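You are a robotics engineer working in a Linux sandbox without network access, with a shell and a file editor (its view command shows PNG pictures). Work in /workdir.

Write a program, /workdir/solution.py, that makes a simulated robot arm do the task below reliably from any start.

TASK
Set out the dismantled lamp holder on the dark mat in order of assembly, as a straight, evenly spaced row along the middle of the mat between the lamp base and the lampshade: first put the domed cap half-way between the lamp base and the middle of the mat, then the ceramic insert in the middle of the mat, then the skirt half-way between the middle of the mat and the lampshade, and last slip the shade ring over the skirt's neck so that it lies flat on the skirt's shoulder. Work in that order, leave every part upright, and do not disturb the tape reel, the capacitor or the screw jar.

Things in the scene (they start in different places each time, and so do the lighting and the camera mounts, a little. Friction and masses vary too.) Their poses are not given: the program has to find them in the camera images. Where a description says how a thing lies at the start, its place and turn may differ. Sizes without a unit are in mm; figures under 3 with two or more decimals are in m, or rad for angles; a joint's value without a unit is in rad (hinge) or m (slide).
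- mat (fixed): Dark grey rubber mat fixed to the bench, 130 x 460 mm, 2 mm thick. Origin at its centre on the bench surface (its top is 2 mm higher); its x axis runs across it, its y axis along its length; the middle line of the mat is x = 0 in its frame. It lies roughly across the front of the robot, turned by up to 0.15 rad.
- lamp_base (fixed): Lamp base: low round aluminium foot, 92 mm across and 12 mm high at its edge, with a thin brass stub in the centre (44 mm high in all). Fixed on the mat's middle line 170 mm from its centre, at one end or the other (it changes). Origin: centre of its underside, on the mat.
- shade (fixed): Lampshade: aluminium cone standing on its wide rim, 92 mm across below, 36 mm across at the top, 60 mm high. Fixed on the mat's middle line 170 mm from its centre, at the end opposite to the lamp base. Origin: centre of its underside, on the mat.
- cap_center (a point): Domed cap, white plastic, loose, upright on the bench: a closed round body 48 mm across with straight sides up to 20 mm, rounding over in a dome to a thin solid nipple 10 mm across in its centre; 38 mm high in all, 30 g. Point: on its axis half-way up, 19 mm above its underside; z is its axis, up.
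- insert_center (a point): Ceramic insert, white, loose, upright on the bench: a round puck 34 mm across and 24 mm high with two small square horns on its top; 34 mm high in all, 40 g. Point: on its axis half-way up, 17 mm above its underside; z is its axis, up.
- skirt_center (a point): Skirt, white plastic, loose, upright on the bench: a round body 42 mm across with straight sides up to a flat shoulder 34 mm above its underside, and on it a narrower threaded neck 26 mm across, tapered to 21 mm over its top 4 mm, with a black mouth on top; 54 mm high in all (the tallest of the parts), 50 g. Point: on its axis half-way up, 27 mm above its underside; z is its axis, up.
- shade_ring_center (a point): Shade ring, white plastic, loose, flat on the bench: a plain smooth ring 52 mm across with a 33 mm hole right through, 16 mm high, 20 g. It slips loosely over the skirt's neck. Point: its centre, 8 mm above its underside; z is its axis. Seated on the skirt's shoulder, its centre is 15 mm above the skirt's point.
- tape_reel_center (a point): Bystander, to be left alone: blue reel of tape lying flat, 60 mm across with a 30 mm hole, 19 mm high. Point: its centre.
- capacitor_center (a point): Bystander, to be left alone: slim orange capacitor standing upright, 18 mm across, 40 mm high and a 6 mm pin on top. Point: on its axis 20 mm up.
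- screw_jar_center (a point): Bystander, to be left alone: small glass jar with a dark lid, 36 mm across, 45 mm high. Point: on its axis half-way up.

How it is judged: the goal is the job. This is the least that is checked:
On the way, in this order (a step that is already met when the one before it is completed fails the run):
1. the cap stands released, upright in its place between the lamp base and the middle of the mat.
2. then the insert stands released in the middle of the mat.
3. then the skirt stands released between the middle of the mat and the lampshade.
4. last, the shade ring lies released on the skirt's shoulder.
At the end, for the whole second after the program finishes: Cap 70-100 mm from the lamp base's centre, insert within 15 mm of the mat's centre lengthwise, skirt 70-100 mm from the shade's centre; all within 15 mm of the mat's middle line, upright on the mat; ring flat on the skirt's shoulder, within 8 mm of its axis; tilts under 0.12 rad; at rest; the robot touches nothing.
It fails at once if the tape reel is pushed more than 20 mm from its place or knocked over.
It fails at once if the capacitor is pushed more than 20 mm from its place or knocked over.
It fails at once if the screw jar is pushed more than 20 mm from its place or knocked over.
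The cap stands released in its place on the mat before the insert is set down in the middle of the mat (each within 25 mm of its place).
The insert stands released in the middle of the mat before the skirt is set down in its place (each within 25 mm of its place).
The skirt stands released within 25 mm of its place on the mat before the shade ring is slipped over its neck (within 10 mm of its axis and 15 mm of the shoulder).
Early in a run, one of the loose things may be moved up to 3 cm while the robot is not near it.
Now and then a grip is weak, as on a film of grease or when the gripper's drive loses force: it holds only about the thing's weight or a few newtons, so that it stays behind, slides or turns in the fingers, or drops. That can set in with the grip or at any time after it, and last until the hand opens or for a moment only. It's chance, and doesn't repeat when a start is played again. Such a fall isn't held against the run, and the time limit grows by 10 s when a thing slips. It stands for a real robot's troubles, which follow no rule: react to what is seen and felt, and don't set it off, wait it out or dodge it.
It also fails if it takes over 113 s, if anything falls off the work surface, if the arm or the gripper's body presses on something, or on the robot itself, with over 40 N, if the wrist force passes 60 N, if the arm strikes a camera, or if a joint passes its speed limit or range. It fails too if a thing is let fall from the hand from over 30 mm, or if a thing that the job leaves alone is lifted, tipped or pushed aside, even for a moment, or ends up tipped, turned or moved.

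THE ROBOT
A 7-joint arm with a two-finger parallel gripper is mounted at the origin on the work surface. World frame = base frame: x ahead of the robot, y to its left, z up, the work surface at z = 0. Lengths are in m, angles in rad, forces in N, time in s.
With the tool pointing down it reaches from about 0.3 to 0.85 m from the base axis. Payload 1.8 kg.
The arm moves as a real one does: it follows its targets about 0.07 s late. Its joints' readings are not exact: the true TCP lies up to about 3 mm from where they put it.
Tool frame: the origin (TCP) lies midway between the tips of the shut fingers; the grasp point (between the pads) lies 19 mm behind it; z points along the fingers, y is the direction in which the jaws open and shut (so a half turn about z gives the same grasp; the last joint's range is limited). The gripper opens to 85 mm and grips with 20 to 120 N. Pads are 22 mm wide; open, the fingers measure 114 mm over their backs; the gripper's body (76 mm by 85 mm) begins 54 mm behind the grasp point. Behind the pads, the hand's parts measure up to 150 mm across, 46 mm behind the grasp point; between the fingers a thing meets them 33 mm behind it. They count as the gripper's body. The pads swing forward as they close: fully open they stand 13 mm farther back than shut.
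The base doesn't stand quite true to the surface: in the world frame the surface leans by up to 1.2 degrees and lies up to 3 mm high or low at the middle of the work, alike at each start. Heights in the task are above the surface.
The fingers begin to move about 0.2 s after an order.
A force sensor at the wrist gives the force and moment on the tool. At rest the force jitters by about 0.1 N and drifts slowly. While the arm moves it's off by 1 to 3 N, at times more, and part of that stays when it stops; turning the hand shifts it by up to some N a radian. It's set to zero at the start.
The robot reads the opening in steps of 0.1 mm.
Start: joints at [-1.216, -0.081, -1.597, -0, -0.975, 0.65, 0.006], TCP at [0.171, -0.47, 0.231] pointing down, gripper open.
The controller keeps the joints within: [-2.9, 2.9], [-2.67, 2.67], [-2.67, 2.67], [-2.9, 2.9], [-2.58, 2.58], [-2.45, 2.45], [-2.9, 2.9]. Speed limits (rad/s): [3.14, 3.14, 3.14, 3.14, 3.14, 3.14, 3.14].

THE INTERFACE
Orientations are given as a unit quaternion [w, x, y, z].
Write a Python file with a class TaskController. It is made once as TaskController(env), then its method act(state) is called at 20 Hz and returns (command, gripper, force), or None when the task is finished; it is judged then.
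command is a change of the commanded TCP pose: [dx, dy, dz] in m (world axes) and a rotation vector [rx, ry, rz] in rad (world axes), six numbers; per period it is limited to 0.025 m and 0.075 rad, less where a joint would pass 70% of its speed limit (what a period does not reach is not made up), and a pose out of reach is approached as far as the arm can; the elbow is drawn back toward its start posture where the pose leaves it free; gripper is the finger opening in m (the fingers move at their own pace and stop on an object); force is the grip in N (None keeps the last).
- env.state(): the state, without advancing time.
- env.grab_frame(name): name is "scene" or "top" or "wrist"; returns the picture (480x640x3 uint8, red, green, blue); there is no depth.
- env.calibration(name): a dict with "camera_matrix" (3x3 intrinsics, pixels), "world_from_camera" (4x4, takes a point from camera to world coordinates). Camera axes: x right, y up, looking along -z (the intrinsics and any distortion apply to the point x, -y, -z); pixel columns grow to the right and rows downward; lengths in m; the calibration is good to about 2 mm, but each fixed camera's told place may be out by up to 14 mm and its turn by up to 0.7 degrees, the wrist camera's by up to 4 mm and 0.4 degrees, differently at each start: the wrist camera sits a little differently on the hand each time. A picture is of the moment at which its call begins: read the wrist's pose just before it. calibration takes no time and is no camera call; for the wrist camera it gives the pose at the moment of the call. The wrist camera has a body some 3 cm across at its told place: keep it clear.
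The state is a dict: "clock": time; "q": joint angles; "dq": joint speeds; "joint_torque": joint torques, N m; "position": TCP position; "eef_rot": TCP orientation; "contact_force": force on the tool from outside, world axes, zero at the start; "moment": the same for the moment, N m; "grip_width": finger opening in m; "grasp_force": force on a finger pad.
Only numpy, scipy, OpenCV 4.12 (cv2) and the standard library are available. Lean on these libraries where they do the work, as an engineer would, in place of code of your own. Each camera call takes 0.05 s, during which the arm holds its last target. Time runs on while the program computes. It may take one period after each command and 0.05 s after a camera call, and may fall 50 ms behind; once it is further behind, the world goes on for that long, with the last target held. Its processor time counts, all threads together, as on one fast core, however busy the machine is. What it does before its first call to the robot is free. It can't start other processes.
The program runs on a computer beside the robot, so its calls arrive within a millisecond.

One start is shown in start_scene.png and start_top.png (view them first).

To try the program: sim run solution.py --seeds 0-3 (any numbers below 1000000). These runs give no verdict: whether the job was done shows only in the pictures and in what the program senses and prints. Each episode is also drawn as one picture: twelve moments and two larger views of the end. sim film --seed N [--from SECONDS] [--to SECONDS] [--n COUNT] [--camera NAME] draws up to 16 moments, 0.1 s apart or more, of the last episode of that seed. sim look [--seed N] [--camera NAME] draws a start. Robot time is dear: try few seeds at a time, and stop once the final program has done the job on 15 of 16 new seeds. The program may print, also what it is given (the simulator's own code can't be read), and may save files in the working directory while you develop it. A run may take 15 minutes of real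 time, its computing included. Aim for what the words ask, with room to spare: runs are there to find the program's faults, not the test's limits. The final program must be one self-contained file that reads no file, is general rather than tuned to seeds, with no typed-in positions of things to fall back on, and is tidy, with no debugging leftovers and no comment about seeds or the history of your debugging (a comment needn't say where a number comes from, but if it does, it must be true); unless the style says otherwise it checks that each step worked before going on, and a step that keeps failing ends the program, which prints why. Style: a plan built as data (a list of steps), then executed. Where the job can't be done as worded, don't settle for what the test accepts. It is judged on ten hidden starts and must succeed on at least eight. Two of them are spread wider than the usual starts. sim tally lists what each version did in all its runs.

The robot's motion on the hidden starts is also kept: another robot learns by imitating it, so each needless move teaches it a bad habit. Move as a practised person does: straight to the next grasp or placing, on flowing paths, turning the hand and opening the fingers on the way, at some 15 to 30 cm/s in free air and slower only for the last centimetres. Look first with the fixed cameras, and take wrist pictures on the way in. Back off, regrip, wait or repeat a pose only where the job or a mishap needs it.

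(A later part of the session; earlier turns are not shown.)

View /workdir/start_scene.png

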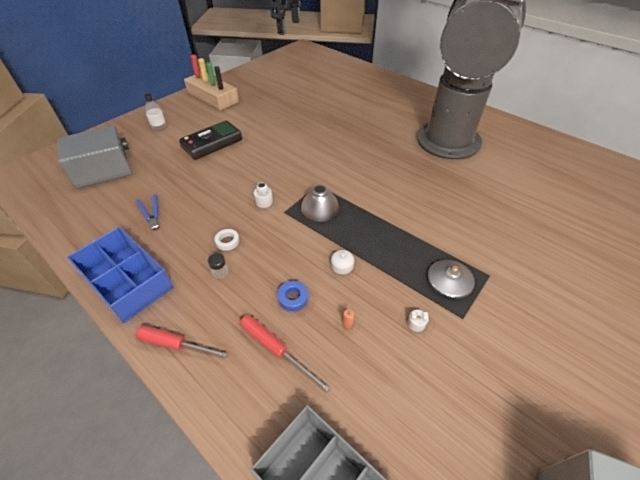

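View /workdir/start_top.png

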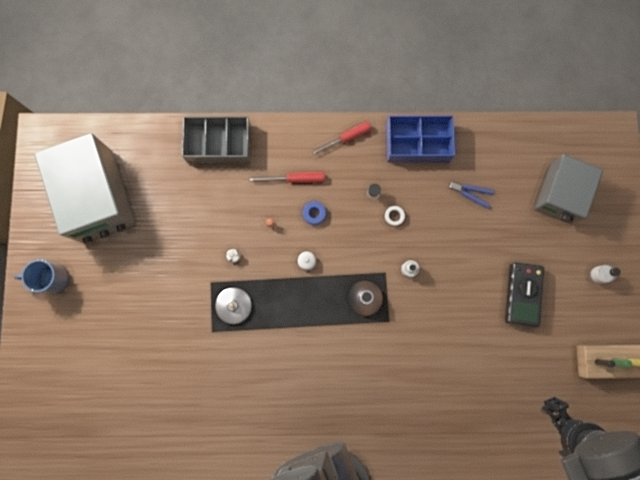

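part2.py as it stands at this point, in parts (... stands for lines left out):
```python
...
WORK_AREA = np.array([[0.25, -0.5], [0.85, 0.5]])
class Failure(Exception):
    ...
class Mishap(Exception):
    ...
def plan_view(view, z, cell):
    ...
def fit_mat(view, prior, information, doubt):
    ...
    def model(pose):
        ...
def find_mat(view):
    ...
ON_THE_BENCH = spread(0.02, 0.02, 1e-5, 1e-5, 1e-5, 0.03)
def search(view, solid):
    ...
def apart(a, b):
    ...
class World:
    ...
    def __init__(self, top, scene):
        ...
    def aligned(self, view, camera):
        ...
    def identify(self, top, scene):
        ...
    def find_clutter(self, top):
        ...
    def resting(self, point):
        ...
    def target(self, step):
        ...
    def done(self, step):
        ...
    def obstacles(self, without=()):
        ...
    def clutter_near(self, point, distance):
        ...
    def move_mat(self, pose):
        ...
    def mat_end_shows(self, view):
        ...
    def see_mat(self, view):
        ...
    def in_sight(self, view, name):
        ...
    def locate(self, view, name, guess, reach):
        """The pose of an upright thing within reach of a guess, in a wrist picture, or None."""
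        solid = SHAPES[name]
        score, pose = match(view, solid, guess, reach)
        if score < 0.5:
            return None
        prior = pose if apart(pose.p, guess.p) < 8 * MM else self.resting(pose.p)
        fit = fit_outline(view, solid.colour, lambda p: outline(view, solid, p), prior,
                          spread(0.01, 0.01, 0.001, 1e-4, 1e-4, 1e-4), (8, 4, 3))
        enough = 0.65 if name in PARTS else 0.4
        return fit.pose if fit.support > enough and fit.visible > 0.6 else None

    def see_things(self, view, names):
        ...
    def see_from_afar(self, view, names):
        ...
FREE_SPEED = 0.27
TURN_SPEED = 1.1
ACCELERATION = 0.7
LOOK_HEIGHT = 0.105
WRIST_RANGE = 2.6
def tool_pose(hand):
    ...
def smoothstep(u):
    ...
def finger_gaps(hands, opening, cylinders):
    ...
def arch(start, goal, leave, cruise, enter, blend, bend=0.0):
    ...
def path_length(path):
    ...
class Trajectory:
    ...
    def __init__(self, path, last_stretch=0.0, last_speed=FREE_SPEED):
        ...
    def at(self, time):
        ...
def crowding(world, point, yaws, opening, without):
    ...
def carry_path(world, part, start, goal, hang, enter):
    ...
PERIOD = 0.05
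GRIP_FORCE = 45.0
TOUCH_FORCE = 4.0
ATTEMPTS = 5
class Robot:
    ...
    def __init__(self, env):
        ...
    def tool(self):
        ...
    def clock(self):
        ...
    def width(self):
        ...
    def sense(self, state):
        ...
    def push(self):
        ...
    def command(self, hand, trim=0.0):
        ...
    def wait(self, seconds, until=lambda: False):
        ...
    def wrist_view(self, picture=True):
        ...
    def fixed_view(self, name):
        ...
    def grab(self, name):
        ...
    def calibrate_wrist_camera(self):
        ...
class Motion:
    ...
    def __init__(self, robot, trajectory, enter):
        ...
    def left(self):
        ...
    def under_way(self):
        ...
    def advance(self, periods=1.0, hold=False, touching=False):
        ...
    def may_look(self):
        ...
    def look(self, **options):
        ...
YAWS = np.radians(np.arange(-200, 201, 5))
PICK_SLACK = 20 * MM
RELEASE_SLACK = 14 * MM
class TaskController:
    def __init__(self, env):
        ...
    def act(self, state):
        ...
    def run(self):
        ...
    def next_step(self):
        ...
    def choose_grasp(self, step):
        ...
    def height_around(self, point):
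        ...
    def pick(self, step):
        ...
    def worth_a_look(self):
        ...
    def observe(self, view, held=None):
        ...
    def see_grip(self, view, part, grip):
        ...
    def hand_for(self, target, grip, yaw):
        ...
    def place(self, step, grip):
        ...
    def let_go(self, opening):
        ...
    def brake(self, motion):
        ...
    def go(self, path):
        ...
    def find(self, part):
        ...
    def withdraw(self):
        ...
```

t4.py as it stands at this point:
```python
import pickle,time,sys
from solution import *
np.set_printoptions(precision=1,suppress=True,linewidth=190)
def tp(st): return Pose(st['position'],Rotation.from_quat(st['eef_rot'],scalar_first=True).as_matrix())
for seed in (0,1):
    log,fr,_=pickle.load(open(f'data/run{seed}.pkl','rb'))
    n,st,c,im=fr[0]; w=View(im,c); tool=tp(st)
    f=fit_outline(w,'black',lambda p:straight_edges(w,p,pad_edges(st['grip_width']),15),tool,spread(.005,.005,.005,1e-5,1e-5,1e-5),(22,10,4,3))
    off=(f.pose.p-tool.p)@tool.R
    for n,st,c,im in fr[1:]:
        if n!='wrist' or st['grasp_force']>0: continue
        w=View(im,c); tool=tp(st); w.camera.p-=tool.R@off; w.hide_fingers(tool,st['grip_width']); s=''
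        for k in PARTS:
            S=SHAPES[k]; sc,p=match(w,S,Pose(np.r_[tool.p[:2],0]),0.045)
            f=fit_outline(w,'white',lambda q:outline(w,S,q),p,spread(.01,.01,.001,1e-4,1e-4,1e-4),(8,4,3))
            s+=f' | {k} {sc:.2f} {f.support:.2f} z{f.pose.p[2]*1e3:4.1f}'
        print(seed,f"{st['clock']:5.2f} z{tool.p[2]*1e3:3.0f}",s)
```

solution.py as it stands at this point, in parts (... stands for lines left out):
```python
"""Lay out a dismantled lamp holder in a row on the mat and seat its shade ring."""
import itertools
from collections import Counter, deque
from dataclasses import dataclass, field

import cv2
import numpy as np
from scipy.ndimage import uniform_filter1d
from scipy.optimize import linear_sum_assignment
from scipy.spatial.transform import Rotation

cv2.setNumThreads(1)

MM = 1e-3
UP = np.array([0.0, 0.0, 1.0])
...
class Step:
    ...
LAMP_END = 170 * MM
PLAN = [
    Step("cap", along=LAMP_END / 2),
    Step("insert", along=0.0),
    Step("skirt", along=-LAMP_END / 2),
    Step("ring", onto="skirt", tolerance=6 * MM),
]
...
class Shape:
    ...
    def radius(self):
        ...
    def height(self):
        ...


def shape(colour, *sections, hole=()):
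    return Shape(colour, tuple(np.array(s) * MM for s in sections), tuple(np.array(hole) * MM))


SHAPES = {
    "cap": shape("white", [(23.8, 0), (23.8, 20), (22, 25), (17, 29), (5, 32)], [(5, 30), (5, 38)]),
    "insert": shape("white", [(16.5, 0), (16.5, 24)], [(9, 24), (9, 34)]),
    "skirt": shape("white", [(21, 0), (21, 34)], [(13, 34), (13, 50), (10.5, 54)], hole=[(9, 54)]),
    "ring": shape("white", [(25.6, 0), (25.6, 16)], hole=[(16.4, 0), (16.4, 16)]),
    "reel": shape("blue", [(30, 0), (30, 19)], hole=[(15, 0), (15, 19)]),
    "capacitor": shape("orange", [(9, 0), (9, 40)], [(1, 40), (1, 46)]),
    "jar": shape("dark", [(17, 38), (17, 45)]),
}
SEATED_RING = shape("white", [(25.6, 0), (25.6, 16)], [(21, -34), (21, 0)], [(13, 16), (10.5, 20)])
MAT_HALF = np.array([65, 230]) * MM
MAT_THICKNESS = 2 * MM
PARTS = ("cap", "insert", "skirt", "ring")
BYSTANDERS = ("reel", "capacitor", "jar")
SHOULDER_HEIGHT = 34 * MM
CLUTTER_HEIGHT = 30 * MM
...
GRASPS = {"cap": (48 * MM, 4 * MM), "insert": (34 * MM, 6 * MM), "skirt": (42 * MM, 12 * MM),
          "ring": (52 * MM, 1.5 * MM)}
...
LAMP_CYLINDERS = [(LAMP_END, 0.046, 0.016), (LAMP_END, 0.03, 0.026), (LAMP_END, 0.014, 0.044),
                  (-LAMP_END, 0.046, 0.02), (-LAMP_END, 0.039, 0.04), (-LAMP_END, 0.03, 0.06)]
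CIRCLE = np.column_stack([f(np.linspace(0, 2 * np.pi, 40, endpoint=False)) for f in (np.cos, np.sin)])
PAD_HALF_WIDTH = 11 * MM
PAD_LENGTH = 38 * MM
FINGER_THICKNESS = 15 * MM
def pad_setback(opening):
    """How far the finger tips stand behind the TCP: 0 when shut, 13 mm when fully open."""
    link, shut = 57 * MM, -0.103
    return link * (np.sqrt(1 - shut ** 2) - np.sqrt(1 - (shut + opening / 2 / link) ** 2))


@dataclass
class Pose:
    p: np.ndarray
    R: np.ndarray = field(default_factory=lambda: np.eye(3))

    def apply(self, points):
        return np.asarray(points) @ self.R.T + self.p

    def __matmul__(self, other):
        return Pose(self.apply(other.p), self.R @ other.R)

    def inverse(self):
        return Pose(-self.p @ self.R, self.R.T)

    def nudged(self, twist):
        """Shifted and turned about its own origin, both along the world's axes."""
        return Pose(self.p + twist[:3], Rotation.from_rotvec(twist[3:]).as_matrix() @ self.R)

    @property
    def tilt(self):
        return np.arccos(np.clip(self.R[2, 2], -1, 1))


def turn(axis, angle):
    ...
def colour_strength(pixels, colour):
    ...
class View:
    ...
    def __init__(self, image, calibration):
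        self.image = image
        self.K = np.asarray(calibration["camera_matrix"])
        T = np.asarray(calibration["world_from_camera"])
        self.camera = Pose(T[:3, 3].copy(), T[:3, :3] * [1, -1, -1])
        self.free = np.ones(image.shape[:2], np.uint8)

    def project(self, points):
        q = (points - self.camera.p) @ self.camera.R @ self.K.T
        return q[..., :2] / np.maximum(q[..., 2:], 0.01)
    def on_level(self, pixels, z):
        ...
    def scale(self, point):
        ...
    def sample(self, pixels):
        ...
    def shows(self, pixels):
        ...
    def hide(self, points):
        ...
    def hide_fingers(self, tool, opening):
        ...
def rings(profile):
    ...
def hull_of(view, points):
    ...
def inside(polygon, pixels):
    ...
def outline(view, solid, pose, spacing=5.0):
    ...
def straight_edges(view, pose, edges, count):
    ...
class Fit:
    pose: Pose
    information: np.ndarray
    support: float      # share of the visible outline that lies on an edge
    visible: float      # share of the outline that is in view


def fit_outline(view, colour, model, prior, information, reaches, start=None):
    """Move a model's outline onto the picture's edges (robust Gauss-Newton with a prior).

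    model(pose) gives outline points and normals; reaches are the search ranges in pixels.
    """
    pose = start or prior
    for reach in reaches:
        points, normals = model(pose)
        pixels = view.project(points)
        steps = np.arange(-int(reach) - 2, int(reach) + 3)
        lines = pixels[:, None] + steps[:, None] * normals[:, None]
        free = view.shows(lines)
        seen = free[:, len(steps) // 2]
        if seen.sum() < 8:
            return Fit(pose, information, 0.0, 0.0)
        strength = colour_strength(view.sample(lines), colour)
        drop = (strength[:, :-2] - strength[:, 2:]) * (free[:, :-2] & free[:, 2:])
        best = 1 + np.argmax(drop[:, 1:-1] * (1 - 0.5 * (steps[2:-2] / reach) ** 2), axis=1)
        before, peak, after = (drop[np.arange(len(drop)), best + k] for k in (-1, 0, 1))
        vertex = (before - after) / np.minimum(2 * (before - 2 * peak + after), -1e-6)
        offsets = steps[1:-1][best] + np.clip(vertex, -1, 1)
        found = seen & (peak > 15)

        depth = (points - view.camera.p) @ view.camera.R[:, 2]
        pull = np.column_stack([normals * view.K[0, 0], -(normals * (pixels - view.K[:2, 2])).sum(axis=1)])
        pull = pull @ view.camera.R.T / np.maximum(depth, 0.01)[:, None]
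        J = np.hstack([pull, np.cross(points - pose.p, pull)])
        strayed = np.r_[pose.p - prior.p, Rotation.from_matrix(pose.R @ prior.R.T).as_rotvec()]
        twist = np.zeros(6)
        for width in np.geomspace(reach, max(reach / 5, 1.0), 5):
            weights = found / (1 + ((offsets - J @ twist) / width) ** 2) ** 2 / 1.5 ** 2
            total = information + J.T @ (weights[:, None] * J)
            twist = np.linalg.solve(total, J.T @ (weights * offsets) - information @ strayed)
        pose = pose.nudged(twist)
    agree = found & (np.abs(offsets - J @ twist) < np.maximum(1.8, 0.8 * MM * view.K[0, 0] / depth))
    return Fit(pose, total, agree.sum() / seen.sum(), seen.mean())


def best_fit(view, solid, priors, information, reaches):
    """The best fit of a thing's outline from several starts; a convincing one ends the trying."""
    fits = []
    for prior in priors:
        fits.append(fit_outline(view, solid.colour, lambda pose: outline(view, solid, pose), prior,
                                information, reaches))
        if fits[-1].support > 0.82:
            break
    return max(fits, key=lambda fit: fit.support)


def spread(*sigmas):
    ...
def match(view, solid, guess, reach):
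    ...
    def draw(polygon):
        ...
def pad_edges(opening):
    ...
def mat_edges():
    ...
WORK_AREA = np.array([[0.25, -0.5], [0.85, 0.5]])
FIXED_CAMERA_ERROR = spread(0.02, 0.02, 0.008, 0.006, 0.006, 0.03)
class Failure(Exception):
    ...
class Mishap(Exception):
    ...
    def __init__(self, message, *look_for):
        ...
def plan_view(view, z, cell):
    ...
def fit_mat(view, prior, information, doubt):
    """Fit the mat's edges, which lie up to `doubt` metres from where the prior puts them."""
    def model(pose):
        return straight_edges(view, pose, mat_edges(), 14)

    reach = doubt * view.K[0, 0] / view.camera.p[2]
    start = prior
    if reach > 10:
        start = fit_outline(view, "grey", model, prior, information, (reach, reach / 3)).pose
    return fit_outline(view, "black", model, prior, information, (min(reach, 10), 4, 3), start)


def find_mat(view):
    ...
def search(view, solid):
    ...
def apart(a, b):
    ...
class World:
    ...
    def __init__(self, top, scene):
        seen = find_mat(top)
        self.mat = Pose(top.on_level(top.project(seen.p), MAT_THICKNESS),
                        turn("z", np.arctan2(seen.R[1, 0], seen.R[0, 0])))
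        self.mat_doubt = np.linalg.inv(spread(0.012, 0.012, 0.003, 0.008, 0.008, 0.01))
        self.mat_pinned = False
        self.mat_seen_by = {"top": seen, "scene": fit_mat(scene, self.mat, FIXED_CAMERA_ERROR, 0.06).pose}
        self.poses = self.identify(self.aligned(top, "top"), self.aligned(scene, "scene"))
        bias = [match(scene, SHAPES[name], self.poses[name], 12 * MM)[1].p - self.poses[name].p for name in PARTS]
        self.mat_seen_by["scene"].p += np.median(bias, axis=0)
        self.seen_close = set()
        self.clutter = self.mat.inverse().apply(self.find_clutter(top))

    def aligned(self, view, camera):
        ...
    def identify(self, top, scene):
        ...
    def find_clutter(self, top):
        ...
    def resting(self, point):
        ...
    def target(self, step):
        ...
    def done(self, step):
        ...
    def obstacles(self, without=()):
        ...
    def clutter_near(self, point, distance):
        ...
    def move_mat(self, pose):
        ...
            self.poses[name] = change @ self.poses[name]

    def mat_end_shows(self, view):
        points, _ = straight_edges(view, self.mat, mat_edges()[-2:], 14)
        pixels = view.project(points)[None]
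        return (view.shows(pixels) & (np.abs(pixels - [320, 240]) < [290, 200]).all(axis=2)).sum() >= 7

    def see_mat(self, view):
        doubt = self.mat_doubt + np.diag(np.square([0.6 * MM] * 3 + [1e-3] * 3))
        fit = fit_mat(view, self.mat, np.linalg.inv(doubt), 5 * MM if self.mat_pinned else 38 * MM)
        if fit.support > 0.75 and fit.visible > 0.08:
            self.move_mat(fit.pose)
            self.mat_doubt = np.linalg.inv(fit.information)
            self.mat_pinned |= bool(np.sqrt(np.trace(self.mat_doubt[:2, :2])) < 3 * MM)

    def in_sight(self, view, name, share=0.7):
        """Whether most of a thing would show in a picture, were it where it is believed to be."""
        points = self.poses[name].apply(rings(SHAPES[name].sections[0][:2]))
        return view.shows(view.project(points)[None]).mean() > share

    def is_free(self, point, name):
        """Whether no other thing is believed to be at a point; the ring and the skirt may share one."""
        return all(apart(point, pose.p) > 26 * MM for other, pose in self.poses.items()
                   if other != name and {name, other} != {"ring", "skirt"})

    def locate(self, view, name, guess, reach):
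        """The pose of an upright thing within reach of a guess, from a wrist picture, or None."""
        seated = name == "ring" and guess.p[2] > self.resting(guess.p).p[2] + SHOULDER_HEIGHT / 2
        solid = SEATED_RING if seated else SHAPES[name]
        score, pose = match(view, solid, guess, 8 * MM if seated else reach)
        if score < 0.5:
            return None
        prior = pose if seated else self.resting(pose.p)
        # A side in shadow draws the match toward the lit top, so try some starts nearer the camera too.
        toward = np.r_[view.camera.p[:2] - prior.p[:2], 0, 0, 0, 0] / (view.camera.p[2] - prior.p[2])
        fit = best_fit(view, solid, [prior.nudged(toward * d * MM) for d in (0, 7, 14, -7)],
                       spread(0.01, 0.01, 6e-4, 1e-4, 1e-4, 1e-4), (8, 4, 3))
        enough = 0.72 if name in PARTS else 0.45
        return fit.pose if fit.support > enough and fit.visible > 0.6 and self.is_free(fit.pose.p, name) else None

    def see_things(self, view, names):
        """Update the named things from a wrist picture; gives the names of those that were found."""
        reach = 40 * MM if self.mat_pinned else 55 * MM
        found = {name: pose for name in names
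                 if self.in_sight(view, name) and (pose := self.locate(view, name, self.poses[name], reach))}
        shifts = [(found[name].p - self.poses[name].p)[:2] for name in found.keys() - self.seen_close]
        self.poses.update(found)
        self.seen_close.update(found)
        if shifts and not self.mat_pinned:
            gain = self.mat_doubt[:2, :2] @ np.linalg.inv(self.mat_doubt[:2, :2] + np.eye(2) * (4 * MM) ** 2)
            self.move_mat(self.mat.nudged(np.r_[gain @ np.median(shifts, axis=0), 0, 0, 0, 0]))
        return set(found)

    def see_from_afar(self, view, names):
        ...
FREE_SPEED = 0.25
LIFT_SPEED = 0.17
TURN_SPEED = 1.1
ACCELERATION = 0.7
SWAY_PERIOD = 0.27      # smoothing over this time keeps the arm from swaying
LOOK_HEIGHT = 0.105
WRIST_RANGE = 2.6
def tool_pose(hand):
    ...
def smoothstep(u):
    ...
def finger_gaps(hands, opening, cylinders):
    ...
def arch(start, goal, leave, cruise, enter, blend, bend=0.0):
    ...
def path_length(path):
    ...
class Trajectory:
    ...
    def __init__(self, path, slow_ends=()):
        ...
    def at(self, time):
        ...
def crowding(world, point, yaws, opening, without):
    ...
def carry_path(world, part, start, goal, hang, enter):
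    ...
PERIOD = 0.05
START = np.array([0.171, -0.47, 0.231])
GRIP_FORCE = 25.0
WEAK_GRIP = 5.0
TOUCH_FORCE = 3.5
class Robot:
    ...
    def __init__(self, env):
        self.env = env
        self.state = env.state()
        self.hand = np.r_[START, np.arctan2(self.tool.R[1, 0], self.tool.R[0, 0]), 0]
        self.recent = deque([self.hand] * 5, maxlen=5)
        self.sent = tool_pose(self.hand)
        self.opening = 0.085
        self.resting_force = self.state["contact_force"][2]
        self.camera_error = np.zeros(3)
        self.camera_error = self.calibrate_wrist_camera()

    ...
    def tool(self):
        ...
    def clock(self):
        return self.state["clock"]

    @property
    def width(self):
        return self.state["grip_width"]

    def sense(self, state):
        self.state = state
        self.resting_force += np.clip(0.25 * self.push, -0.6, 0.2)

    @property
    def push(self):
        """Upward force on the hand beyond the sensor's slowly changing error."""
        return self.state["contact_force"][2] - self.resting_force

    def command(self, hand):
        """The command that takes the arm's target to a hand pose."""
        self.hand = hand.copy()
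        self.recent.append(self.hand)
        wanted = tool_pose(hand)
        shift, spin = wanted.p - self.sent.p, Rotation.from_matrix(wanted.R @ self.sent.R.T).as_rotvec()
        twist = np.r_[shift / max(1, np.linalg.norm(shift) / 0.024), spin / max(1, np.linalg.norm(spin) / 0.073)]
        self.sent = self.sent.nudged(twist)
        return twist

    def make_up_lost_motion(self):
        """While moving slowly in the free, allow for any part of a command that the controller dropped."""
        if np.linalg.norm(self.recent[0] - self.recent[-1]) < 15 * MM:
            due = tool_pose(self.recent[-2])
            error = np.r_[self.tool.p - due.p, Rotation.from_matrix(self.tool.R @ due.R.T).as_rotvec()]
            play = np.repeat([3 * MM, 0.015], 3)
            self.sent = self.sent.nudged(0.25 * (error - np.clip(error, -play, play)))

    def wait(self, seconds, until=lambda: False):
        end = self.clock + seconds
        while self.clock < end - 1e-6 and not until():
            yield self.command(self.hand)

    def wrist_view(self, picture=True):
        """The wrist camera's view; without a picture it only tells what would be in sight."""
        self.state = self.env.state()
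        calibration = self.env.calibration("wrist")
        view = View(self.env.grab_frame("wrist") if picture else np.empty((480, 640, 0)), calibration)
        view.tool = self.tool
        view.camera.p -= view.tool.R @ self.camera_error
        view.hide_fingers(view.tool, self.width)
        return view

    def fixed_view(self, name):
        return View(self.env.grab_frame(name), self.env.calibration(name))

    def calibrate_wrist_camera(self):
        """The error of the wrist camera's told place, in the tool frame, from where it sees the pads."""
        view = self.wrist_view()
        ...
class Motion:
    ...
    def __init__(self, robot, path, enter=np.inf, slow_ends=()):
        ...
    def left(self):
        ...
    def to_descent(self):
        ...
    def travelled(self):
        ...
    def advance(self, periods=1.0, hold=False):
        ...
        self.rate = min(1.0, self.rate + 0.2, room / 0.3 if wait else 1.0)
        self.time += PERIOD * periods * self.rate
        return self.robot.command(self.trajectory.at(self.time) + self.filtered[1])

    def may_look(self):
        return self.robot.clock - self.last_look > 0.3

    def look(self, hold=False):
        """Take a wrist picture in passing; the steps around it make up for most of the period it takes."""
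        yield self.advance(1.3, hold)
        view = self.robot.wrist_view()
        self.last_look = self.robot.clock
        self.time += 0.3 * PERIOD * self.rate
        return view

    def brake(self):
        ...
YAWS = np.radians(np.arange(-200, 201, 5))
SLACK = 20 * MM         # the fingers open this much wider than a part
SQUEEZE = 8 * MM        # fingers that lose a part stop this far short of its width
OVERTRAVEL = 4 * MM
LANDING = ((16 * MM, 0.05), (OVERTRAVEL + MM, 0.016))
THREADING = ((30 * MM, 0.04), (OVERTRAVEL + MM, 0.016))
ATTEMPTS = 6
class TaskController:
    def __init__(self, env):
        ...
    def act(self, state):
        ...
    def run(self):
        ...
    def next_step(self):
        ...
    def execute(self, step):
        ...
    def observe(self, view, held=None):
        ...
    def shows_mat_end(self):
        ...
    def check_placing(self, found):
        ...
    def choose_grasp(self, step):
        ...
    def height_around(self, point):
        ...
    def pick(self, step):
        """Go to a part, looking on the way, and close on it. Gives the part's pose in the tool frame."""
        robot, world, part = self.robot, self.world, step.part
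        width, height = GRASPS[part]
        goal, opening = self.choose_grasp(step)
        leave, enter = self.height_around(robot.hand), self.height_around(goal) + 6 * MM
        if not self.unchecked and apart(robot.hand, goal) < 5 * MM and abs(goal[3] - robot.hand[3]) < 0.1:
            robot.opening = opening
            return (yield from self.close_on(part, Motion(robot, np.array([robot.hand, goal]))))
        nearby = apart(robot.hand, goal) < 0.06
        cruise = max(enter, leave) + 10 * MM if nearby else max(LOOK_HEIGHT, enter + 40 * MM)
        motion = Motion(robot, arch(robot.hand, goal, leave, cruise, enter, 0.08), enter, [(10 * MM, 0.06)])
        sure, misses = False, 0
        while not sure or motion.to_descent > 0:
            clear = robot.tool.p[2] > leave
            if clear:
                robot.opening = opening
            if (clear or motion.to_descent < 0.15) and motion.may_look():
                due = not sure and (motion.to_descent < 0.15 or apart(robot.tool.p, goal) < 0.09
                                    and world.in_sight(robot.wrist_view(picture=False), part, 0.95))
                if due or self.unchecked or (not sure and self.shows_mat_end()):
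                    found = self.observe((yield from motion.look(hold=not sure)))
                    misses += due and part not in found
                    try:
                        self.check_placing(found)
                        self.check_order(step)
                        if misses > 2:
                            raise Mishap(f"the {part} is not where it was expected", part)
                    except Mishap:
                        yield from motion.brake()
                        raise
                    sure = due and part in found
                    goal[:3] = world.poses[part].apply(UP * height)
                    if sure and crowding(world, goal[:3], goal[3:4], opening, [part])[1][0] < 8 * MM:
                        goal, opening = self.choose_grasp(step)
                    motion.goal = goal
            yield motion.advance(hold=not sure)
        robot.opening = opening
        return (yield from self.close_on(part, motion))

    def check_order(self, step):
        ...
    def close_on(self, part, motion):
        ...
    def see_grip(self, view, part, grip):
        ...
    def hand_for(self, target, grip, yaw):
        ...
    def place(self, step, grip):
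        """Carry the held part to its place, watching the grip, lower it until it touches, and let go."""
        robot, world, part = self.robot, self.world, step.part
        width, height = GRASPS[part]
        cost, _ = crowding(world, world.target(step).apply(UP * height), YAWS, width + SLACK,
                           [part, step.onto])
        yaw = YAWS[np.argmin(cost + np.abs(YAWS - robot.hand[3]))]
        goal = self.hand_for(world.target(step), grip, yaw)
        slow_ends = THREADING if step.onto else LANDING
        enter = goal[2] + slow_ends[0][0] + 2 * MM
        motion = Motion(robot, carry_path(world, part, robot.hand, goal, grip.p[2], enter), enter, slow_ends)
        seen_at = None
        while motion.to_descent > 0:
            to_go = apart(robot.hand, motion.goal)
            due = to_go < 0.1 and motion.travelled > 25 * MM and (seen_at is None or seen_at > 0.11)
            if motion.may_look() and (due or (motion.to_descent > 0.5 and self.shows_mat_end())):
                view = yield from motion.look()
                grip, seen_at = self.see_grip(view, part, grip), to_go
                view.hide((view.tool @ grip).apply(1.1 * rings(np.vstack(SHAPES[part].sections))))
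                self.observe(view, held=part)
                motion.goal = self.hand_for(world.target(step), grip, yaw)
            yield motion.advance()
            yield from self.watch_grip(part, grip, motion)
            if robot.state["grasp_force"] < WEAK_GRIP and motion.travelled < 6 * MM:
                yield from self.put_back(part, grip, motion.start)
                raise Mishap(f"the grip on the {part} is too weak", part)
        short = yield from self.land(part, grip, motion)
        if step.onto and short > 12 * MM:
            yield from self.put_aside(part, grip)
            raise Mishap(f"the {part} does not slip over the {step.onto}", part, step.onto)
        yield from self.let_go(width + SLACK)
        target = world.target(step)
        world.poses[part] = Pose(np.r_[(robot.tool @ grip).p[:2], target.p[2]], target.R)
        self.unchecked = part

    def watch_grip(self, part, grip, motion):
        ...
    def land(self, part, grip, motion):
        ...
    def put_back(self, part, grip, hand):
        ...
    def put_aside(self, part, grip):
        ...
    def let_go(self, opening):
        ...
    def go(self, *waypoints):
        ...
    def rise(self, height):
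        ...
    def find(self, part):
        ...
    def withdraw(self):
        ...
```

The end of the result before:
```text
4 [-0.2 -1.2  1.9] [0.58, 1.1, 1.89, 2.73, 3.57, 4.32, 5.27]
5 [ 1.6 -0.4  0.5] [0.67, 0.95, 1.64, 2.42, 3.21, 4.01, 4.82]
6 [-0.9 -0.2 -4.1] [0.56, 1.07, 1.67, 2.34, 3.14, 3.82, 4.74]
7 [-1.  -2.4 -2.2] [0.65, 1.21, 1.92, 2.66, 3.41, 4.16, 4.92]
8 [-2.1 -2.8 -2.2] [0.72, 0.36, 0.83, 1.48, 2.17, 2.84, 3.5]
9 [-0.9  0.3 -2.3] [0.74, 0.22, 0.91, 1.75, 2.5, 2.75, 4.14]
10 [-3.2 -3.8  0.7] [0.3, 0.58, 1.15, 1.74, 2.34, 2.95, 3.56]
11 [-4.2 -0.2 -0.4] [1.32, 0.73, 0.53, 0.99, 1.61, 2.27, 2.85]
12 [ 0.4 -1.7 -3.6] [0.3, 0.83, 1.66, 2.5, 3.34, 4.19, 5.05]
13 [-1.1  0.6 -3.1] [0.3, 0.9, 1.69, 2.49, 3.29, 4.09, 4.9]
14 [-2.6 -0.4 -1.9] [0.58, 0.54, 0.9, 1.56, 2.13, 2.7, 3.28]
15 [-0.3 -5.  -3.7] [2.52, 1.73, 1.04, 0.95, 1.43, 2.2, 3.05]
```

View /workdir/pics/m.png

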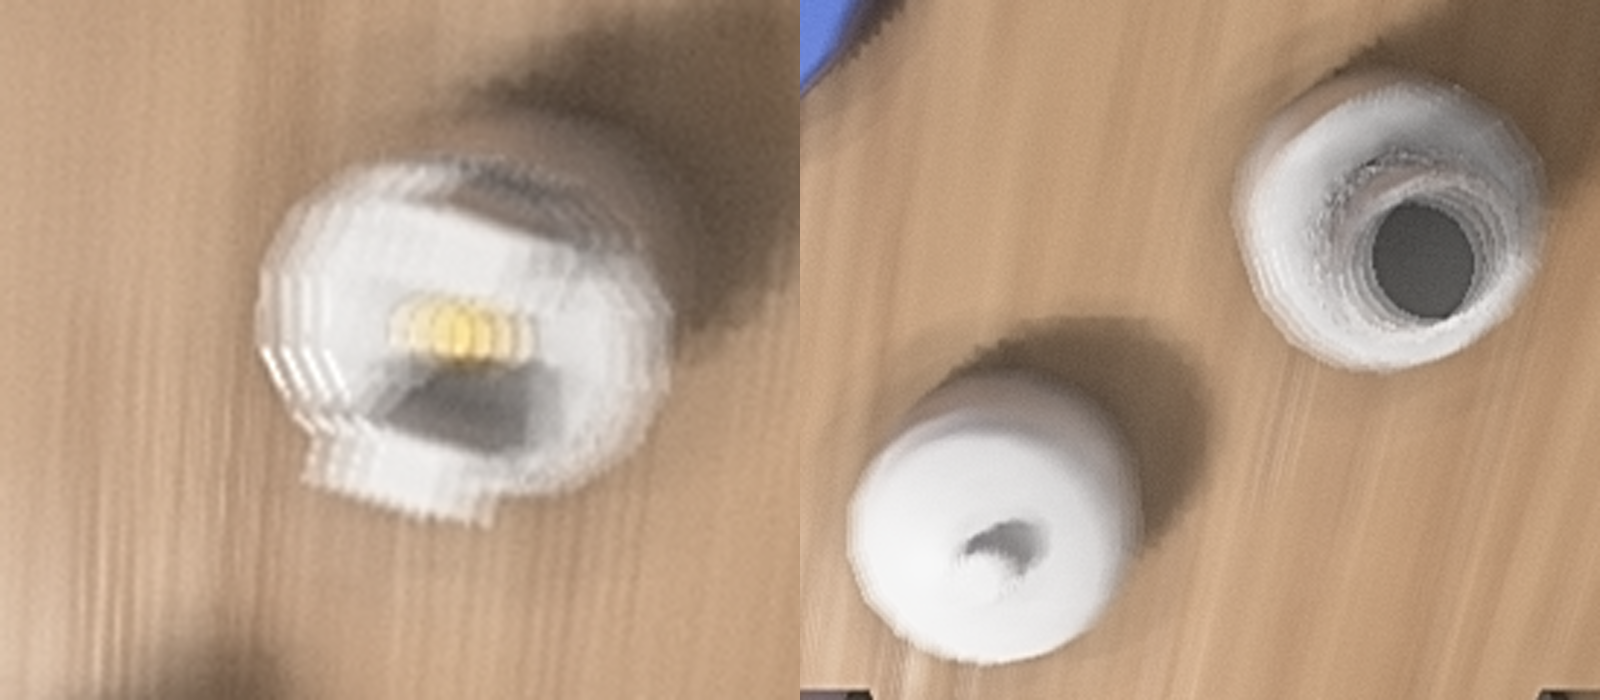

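```bash
cd /workdir; cat > t6.py <<'E'
import pickle,time,sys,re
from solution import *
np.set_printoptions(precision=1,suppress=True,linewidth=190)
def tp(st): return Pose(st['position'],Rotation.from_quat(st['eef_rot'],scalar_first=True).as_matrix())
Z={k:[] for k in PARTS}; M=[]
for seed in (0,1,2,3,4,5,6,7,10,12,13):
    log,fr,notes=pickle.load(open(f'data/run{seed}.pkl','rb'))
    n,st,c,im=fr[0]; w=View(im,c); tool=tp(st)
    f=fit_outline(w,'black',lambda p:straight_edges(w,p,pad_edges(st['grip_width']),15),tool,spread(.005,.005,.005,1e-5,1e-5,1e-5),(22,10,4,3))
    off=(f.pose.p-tool.p)@tool.R
    m=[np.array(x.split(),float) for x in re.findall(r'\[(.*?)\]',[n for n in notes if 'mat' in n][-1])[:2]]
    R=Rotation.from_euler('xyz',m[1],degrees=True).as_matrix()
    print(seed,m[0],'normal(mrad)',R[:2,2]*1e3)
    for n,st,c,im in fr[1:]:
        if n!='wrist' or st['grasp_force']>0: continue
        w=View(im,c); tool=tp(st); w.camera.p-=tool.R@off; w.hide_fingers(tool,st['grip_width'])
        for k in PARTS:
            S=SHAPES[k]; sc,p=match(w,S,Pose(np.r_[tool.p[:2],0]),0.09)
            f=fit_outline(w,'white',lambda q:outline(w,S,q),p,spread(.01,.01,.01,1e-4,1e-4,1e-4),(8,4,3,3))
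            if sc>.7 and f.support>.82 and f.visible>.9 and abs(f.pose.p[2])<.012:
                q=(f.pose.p-m[0]*1e-3)@R; Z[k].append([*f.pose.p[:2],f.pose.p[2]-0.002*(abs(q[0])<.065 and abs(q[1])<.23)])
A=[];b=[]
for i,k in enumerate(PARTS):
    z=np.array(Z[k]); print(k,len(z),z[:,2].mean()*1e3,z[:,2].std()*1e3)
    A+=[[x-.55,y,*np.eye(4)[i]] for x,y,_ in z]; b+=list(z[:,2])
x,res,*_=np.linalg.lstsq(np.array(A),np.array(b)); print(x*1e3,np.sqrt(res/len(b))*1e3)
E
OMP_NUM_THREADS=1 python3 t6.py
```

```text
0 [537.8  76.6   1.7] normal(mrad) [5.4 1. ]
1 [423.1  35.7   1.5] normal(mrad) [4.7 4.2]
2 [ 547.2 -119.9    2.2] normal(mrad) [-1.1  5.4]
3 [519.   29.1   1.6] normal(mrad) [-0.1  3.5]
4 [439.5   3.1   2. ] normal(mrad) [9.1 2.4]
5 [421.   10.8   1.5] normal(mrad) [3.8 5. ]
6 [476.2 -11.1   1.8] normal(mrad) [10.6  3.1]
7 [457.  162.8   1.1] normal(mrad) [5.4 1.3]
10 [ 460.6 -113.2    2.6] normal(mrad) [7.5 4.5]
12 [444.9 117.2   1. ] normal(mrad) [7.3 2.8]
13 [454.5  82.1   1.3] normal(mrad) [9.2 6.3]
cap 27 -1.5414291726672018 1.412580124498418
insert 30 0.29542647448404386 2.017856653503768
skirt 11 -0.24681719656399861 0.8824375419106343
ring 12 -1.4040755729804646 1.1141137175571587
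[-2.5 -9.4 -2.2  0.4 -0.1 -0.6] [1.]
```

```bash
cd /workdir; python3 - <<'E'
exec(open('ed.py').read())
rep('[(23.8, 0), (23.8, 20), (22, 25)','[(23.6, 0), (23.6, 20), (21.8, 25)')
rep('import uniform_filter1d','import gaussian_filter1d, uniform_filter1d')
rep('''        self.free = np.ones(image.shape[:2], np.uint8)
''','''        self.free = np.ones(image.shape[:2], np.uint8)
        self.tool = None                # for the wrist camera: the tool's pose and velocity twist
        self.motion = np.zeros(6)
        self.blur = 0.0                 # in pixels, of things on the bench
''')
rep('''def fit_outline(view, colour, model, prior, information, reaches, start=None):''','''def fit_outline(view, colour, model, prior, information, reaches, start=None, blur=0.0):''')
rep('''    pose = start or prior
    for reach in reaches:
''','''    pose = start or prior
    smoothing, noise = 0.7 + blur / 4, 1.5 + blur / 2
    for reach in np.add(reaches, blur / 4):
''')
rep('np.arange(-int(reach) - 2, int(reach) + 3)','np.arange(-int(reach + smoothing) - 2, int(reach + smoothing) + 3)')
rep('''        strength = colour_strength(view.sample(lines), colour)
        drop = (strength[:, :-2] - strength[:, 2:]) * (free''','''        strength = gaussian_filter1d(colour_strength(view.sample(lines), colour), smoothing, mode="nearest")
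        drop = (0.5 + smoothing) * (strength[:, :-2] - strength[:, 2:]) * (free''')
rep('** 2) ** 2 / 1.5 ** 2','** 2) ** 2 / noise ** 2')
rep('''    agree = found & (np.abs(offsets - J @ twist) < np.maximum(1.8, 0.8 * MM * view.K[0, 0] / depth))
''','''    tolerance = np.maximum(1.8, 0.8 * MM * view.K[0, 0] / depth) + blur / 8
    agree = found & (np.abs(offsets - J @ twist) < tolerance)
''')
rep('def best_fit(view, solid, priors, information, reaches):','def best_fit(view, solid, priors, information, reaches, blur=0.0):')
rep('''                                information, reaches))
        if fits''','''                                information, reaches, blur=blur))
        if fits''')
rep('(min(reach, 10), 4, 3), start)','(min(reach, 10), 4, 3), start, view.blur)')
rep('''        self.mat_doubt = np.linalg.inv(spread(0.012, 0.012, 0.003, 0.008, 0.008, 0.01))
''','''        self.picture_lag = 0.005    # half the wrist camera's exposure time
        self.doubt = np.linalg.inv(spread(0.012, 0.012, 0.003, 0.008, 0.008, 0.01, 0.006))   # of mat and lag
''')
between('    def see_mat(','    def in_sight','''    def see_mat(self, view):
        """A Kalman update of the mat's pose and of the picture lag, which shifts it with the hand's motion."""
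        velocity, spin = view.motion[:3], view.motion[3:]
        H = np.column_stack([np.eye(6), np.r_[velocity + np.cross(spin, self.mat.p - view.tool.p), spin]])
        self.doubt[:3, :3] += np.eye(3) * (0.3 * MM) ** 2
        expected = H @ self.doubt @ H.T + np.diag(np.square([0.6 * MM] * 3 + [0.005, 0.005, 0.002]))
        information = np.linalg.inv(expected)
        fit = fit_mat(view, self.mat, information, 7 * MM if self.mat_pinned else 38 * MM)
        if fit.support > 0.7 and fit.visible > 0.08:
            gain = self.doubt @ H.T @ information
            change = gain @ self.mat.twist_to(fit.pose)
            self.doubt -= gain @ (expected - np.linalg.inv(fit.information)) @ gain.T
            self.move_mat(self.mat.nudged(change[:6]))
            self.picture_lag = np.clip(self.picture_lag + change[6], 0, 0.025)
            self.mat_pinned |= bool(np.sqrt(np.trace(self.doubt[:2, :2])) < 3.5 * MM)

''')
rep('self.mat_doubt[:2, :2]','self.doubt[:2, :2]')
rep('''    @property
    def tilt(self):''','''    def twist_to(self, other):
        return np.r_[other.p - self.p, Rotation.from_matrix(other.R @ self.R.T).as_rotvec()]

    @property
    def tilt(self):''')
rep('np.r_[pose.p - prior.p, Rotation.from_matrix(pose.R @ prior.R.T).as_rotvec()]','prior.twist_to(pose)')
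rep('''        wanted = tool_pose(hand)
        shift, spin = wanted.p - self.sent.p, Rotation.from_matrix(wanted.R @ self.sent.R.T).as_rotvec()
''','''        shift, spin = np.split(self.sent.twist_to(tool_pose(hand)), 2)
''')
rep('''            due = tool_pose(self.recent[-2])
            error = np.r_[self.tool.p - due.p, Rotation.from_matrix(self.tool.R @ due.R.T).as_rotvec()]
''','''            error = tool_pose(self.recent[-2]).twist_to(self.tool)
''')
rep('spread(0.01, 0.01, 6e-4, 1e-4, 1e-4, 1e-4), (8, 4, 3))','spread(0.01, 0.01, 0.0012 if name in PARTS else 1e-4, 1e-4, 1e-4, 1e-4), (8, 4, 3),\n                       view.blur)')
rep('enough = 0.72 if','enough = 0.65 if')
rep('''        self.opening = 0.085
''','''        self.opening = 0.085
        self.motion = np.zeros(6)
''')
rep('''    def sense(self, state):
        self.state = state
''','''    def sense(self, state):
        tool, clock = self.tool, self.clock
        self.state = state
        self.motion = tool.twist_to(self.tool) / max(self.clock - clock, PERIOD)
''')
between('    def wrist_view(','    def fixed_view','''    def wrist_view(self, lag=0.0, picture=True):
        """The wrist camera's view `lag` seconds ago; without a picture it only tells what is in sight."""
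        self.state = self.env.state()
        calibration = self.env.calibration("wrist")
        view = View(self.env.grab_frame("wrist") if picture else np.empty((480, 640, 0)), calibration)
        mount = self.tool.inverse() @ view.camera
        mount.p -= self.camera_error
        view.tool, view.motion = self.tool.nudged(-lag * self.motion), self.motion
        view.camera = view.tool @ mount
        below = view.tool.p * [1, 1, 0]
        view.blur = np.linalg.norm(view.project(below + 2 * lag * self.motion[:3]) - view.project(below))
        view.hide_fingers(view.tool, self.width)
        return view

''')
rep('def look(self, hold=False):','def look(self, lag, hold=False):')
rep('view = self.robot.wrist_view()\n        self.last_look','view = self.robot.wrist_view(lag)\n        self.last_look')
rep('motion.look(hold=not sure)','motion.look(world.picture_lag, hold=not sure)')
rep('motion.look()','motion.look(world.picture_lag)')
save()
E
cat > replay.py <<'E'
import pickle,time,sys,re
import solution as S
from solution import *
np.set_printoptions(precision=1,suppress=True,linewidth=190)
class Env:
    def state(s): return s.f[1]
    def calibration(s,n): return s.f[2]
    def grab_frame(s,n): return s.f[3]
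of=S.best_fit; sup=[]
def bf(*a,**k):
    f=of(*a,**k); sup.append(([n for n in SHAPES if SHAPES[n] is a[1]]+['ring'])[0][:4]+f'{f.support:.2f}'); return f
S.best_fit=bf
V='-v' in sys.argv
for seed in [a for a in sys.argv[1:] if a!='-v']:
    log,fr,notes=pickle.load(open(f'data/run{seed}.pkl','rb'))
    e=Env(); e.f=fr[0]; r=Robot(e); w=World(View(fr[1][3],fr[1][2]),View(fr[2][3],fr[2][2])); c=TaskController(e); c.robot=r; c.world=w
    grips={float(n.split()[0]):(n.split()[2],np.array(re.findall(r'\[(.*?)\]',n)[0].split(),float)*1e-3) for n in notes if n.split()[1]=='grip'}
    rel=[(float(n.split()[0]),np.array(re.findall(r'\[(.*?)\]',n)[0].split(),float)*1e-3) for n in notes if 'let go' in n]; k=0; miss=[]; gs=[]
    for f in fr[3:]:
        if f[0]!='wrist': continue
        e.f=f; t=f[1]['clock']
        while k<min(4,len(rel)) and rel[k][0]<t: w.poses[PARTS[k]]=Pose(np.r_[rel[k][1][:2],w.target(PLAN[k]).p[2]],w.mat.R); k+=1
        r.state=[l[0] for l in log if l[0]['clock']<t-0.01][-1]; r.sense(f[1]); v=r.wrist_view(w.picture_lag); held=None; sup.clear(); g=''
        for tt,(held_,gp) in grips.items():
            if abs(tt-t)<0.02:
                held=held_; g0=Pose(gp,v.tool.R.T@w.mat.R); g=c.see_grip(v,held,g0); v.hide((v.tool@g).apply(1.1*rings(np.vstack(SHAPES[held].sections)))); gs.append(sup[0]); g=(g.p-gp)*1e3
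        old={n:p.p.copy() for n,p in w.poses.items()}
        found=c.observe(v,held)
        miss+=[f'{t:.1f}{n}' for n in PARTS if n!=held and n not in found and w.in_sight(v,n,0.95) and not(n=='skirt' and k==4)]
        if V: print(f'{t:.2f} blur{v.blur:.1f} lag{w.picture_lag*1e3:.1f}',w.mat.p*1e3,w.mat.R[:2,2]*1e3,g,*sup,*[f"{n}{w.poses[n].p*1e3}" for n in sorted(found) if n in PARTS])
    print(seed,f'lag{w.picture_lag*1e3:.1f}',w.mat.p*1e3,w.mat.R[:2,2]*1e3,*gs,'MISS',*miss)
E
export OMP_NUM_THREADS=1; python3 replay.py 11 15 -v; python3 replay.py $(seq 0 14)
```

```text
0.81 blur2.2 lag5.0 [406.7 -16.9   2. ] [ 0. -0.] 
1.16 blur3.5 lag5.8 [420.7 -15.1   2. ] [0.3 0. ] 
2.46 blur3.8 lag5.7 [422.1 -14.3   1.4] [0.  0.4]  cap1.00 skir0.91 cap[ 528.9 -171.4   -0.6] skirt[ 620.8 -134.8   -0.7]
5.06 blur6.6 lag6.2 [422.  -14.4   1.5] [0.2 0.2] [ 1.9  0.3 -1.6] cap0.90
7.41 blur2.5 lag6.6 [422.4 -14.6   1.7] [-0.3  0.4]  cap1.00 cap[433.4  71.1   2.3]
8.46 blur3.8 lag6.8 [422.3 -15.4   1.7] [-0.   1.4]  inse0.79 insert[550.4 265.8  -0.7]
11.01 blur7.0 lag7.0 [422.2 -15.4   1.8] [0.2 1.4] [0. 0. 0.] inse0.48
12.76 blur2.2 lag7.3 [422.3 -15.5   2. ] [-0.1  2. ]  inse0.89 insert[421.8 -14.1   2.3]
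13.61 blur6.8 lag7.1 [422.3 -15.5   2. ] [-0.4  2.3]  skir0.81 skirt[ 620.8 -136.5    0.4]
15.86 blur8.3 lag7.7 [422.1 -15.5   2. ] [-1.2  2.6] [-1.   0.4  0.6] skir0.91
17.81 blur2.3 lag7.7 [422.3 -15.5   2.2] [-1.4  3.3]  skir1.00 skirt[407.8 -97.9   2.5]
19.26 blur5.5 lag7.7 [422.3 -15.5   2.2] [-1.4  3.3]  ring0.89 ring[694.1 105.2   0. ]
19.61 blur0.7 lag7.7 [422.3 -15.5   2.2] [-1.4  3.3]  ring0.91 capa0.92 ring[694.2 105.2  -1.2]
19.96 blur0.2 lag7.7 [422.3 -15.5   2.2] [-1.4  3.3]  ring0.85 capa0.97 ring[694.1 105.2  -1.3]
20.16 blur0.7 lag7.7 [422.3 -15.5   2.2] [-1.4  3.3]  ring0.86 ring[694.1 105.1  -1.2]
21.16 blur0.3 lag7.7 [422.3 -15.5   2.2] [-1.4  3.3]  ring0.91 capa0.88 ring[693.7 105.2  -0.5]
24.31 blur7.8 lag7.8 [422.1 -15.5   2.2] [-1.5  3.3] [-2.1  0.2  7.4] ring0.88 skir0.78 skirt[406.8 -98.5   2.5]
27.11 blur0.1 lag7.9 [422.1 -15.5   2.1] [-1.4  3.6]  ring0.85 inse0.82 insert[421.3 -13.9   1.9] ring[ 405.8 -100.6   36.2]
11 lag7.9 [422.1 -15.5   2.1] [-1.4  3.6] cap0.90 inse0.48 skir0.91 ring0.88 MISS
1.02 blur3.2 lag5.0 [430.4  16.3   2. ] [ 0. -0.] 
1.38 blur3.6 lag5.0 [432.9  12.9   1.9] [ 0.1 -0.3] 
3.62 blur3.3 lag5.0 [432.7  12.6   2.3] [0.  0.4]  reel0.53 cap0.90 skir0.77 cap[665.9  37.7   0.2] skirt[612.  -28.2   0.3]
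4.03 blur1.0 lag5.0 [432.7  12.6   2.3] [0.  0.4]  cap0.92 skir0.98 cap[664.7  36.8  -0.4] skirt[611.5 -28.9  -0.6]
6.33 blur5.5 lag11.9 [430.8  11.5   2.2] [0.2 0.9] [-3.1  0.4  3.4] cap0.76
8.72 blur4.4 lag12.0 [431.2  11.4   1.9] [-3.6  2.3]  cap1.00 cap[445.9  96.9   1.8]
9.57 blur11.6 lag12.2 [431.2  11.3   1.8] [-3.5  2.5]  inse0.86 capa0.79 insert[684.6 119.5   0.4]
9.93 blur3.3 lag12.2 [431.2  11.3   1.8] [-3.5  2.5]  inse0.74 insert[683.8 118.2   0.3]
10.32 blur1.1 lag12.2 [431.2  11.3   1.8] [-3.5  2.5]  inse0.85 insert[683.7 118.   -0.3]
12.82 blur13.6 lag12.2 [431.3  11.3   1.8] [-3.5  2.6] [0. 0. 0.] inse0.46
14.97 blur4.4 lag12.2 [431.4  11.4   1.7] [-4.3  2.2]  inse0.89 insert[428.7  14.5   1.7]
15.62 blur11.5 lag11.9 [431.3  11.4   1.7] [-4.6  2.3]  skir0.80 skirt[612.2 -28.2   0.7]
15.97 blur4.0 lag12.1 [431.4  11.4   1.6] [-3.8  2.2]  skir0.95 skirt[611.7 -28.7   0.1]
17.93 blur15.1 lag12.3 [431.4  11.3   1.5] [-4.   2.2] [ 0.3  0.1 -1.6] skir0.93
19.73 blur1.7 lag12.3 [431.4  11.3   1.6] [-4.   2.2]  inse0.98 skir1.00 insert[429.   15.6   1.7] skirt[422.1 -69.    1.7]
20.73 blur11.7 lag12.4 [431.3  10.9   1.6] [-4.   2.3]  ring0.84 ring[ 623.5 -295.1    1.1]
23.57 blur12.1 lag12.4 [431.3  10.8   1.6] [-4.1  2.4] [-1.7  0.3 -0.4] ring0.85
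26.43 blur0.1 lag12.2 [431.5  10.8   2. ] [-3.9  1.8]  ring0.81 inse0.86 insert[428.9  15.6   1.9] ring[423.2 -70.4  36. ]
15 lag12.2 [431.5  10.8   2. ] [-3.9  1.8] cap0.76 inse0.46 skir0.93 ring0.85 MISS
0 lag0.1 [538.   76.5   1.8] [4.3 1.6] cap0.95 inse0.51 skir0.90 ring0.89 MISS
1 lag0.0 [423.3  35.5   1.8] [3.6 4.6] cap0.78 inse0.60 skir0.92 ring0.94 MISS
2 lag3.3 [ 547.5 -120.4    2.2] [3.9 4.3] cap1.00 inse0.80 skir0.98 ring0.85 MISS
3 lag1.0 [519.   29.    1.6] [0.9 4.6] cap0.73 inse0.51 skir0.95 ring0.87 MISS
4 lag0.0 [439.4   3.2   1.9] [5.3 2.8] cap0.91 inse0.43 skir0.86 ring0.71 MISS
5 lag0.2 [421.1  10.5   1.6] [2.3 3.8] cap0.88 inse0.69 skir0.93 ring0.96 MISS
6 lag0.2 [476.6 -11.4   2.3] [9.3 4. ] cap0.66 inse0.53 skir0.85 ring0.85 MISS
7 lag0.0 [457.1 163.    1.3] [4.1 0.8] cap0.83 inse0.66 skir0.91 ring0.75 MISS
8 lag3.4 [424.8 125.4   1.4] [3.  4.8] cap0.77 inse0.75 skir0.92 ring0.90 MISS
9 lag4.2 [435.4 -62.1   2.4] [1.5 5.6] cap0.80 inse0.50 skir0.84 ring0.79 MISS
10 lag0.5 [ 460.7 -113.3    2.7] [5.7 3.3] cap0.75 inse0.66 skir0.82 ring0.83 MISS
11 lag7.9 [422.1 -15.5   2.1] [-1.4  3.6] cap0.90 inse0.48 skir0.91 ring0.88 MISS
12 lag0.4 [444.9 117.2   1.1] [6.1 1.9] cap0.95 inse0.72 skir0.88 ring0.88 MISS
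13 lag0.0 [454.7  81.8   1.4] [7.7 5.2] cap0.78 inse0.54 skir0.91 ring0.86 MISS
14 lag1.3 [412.2  96.7   1.4] [0.7 3.5] cap0.80 inse0.59 skir0.86 ring0.83 MISS
```

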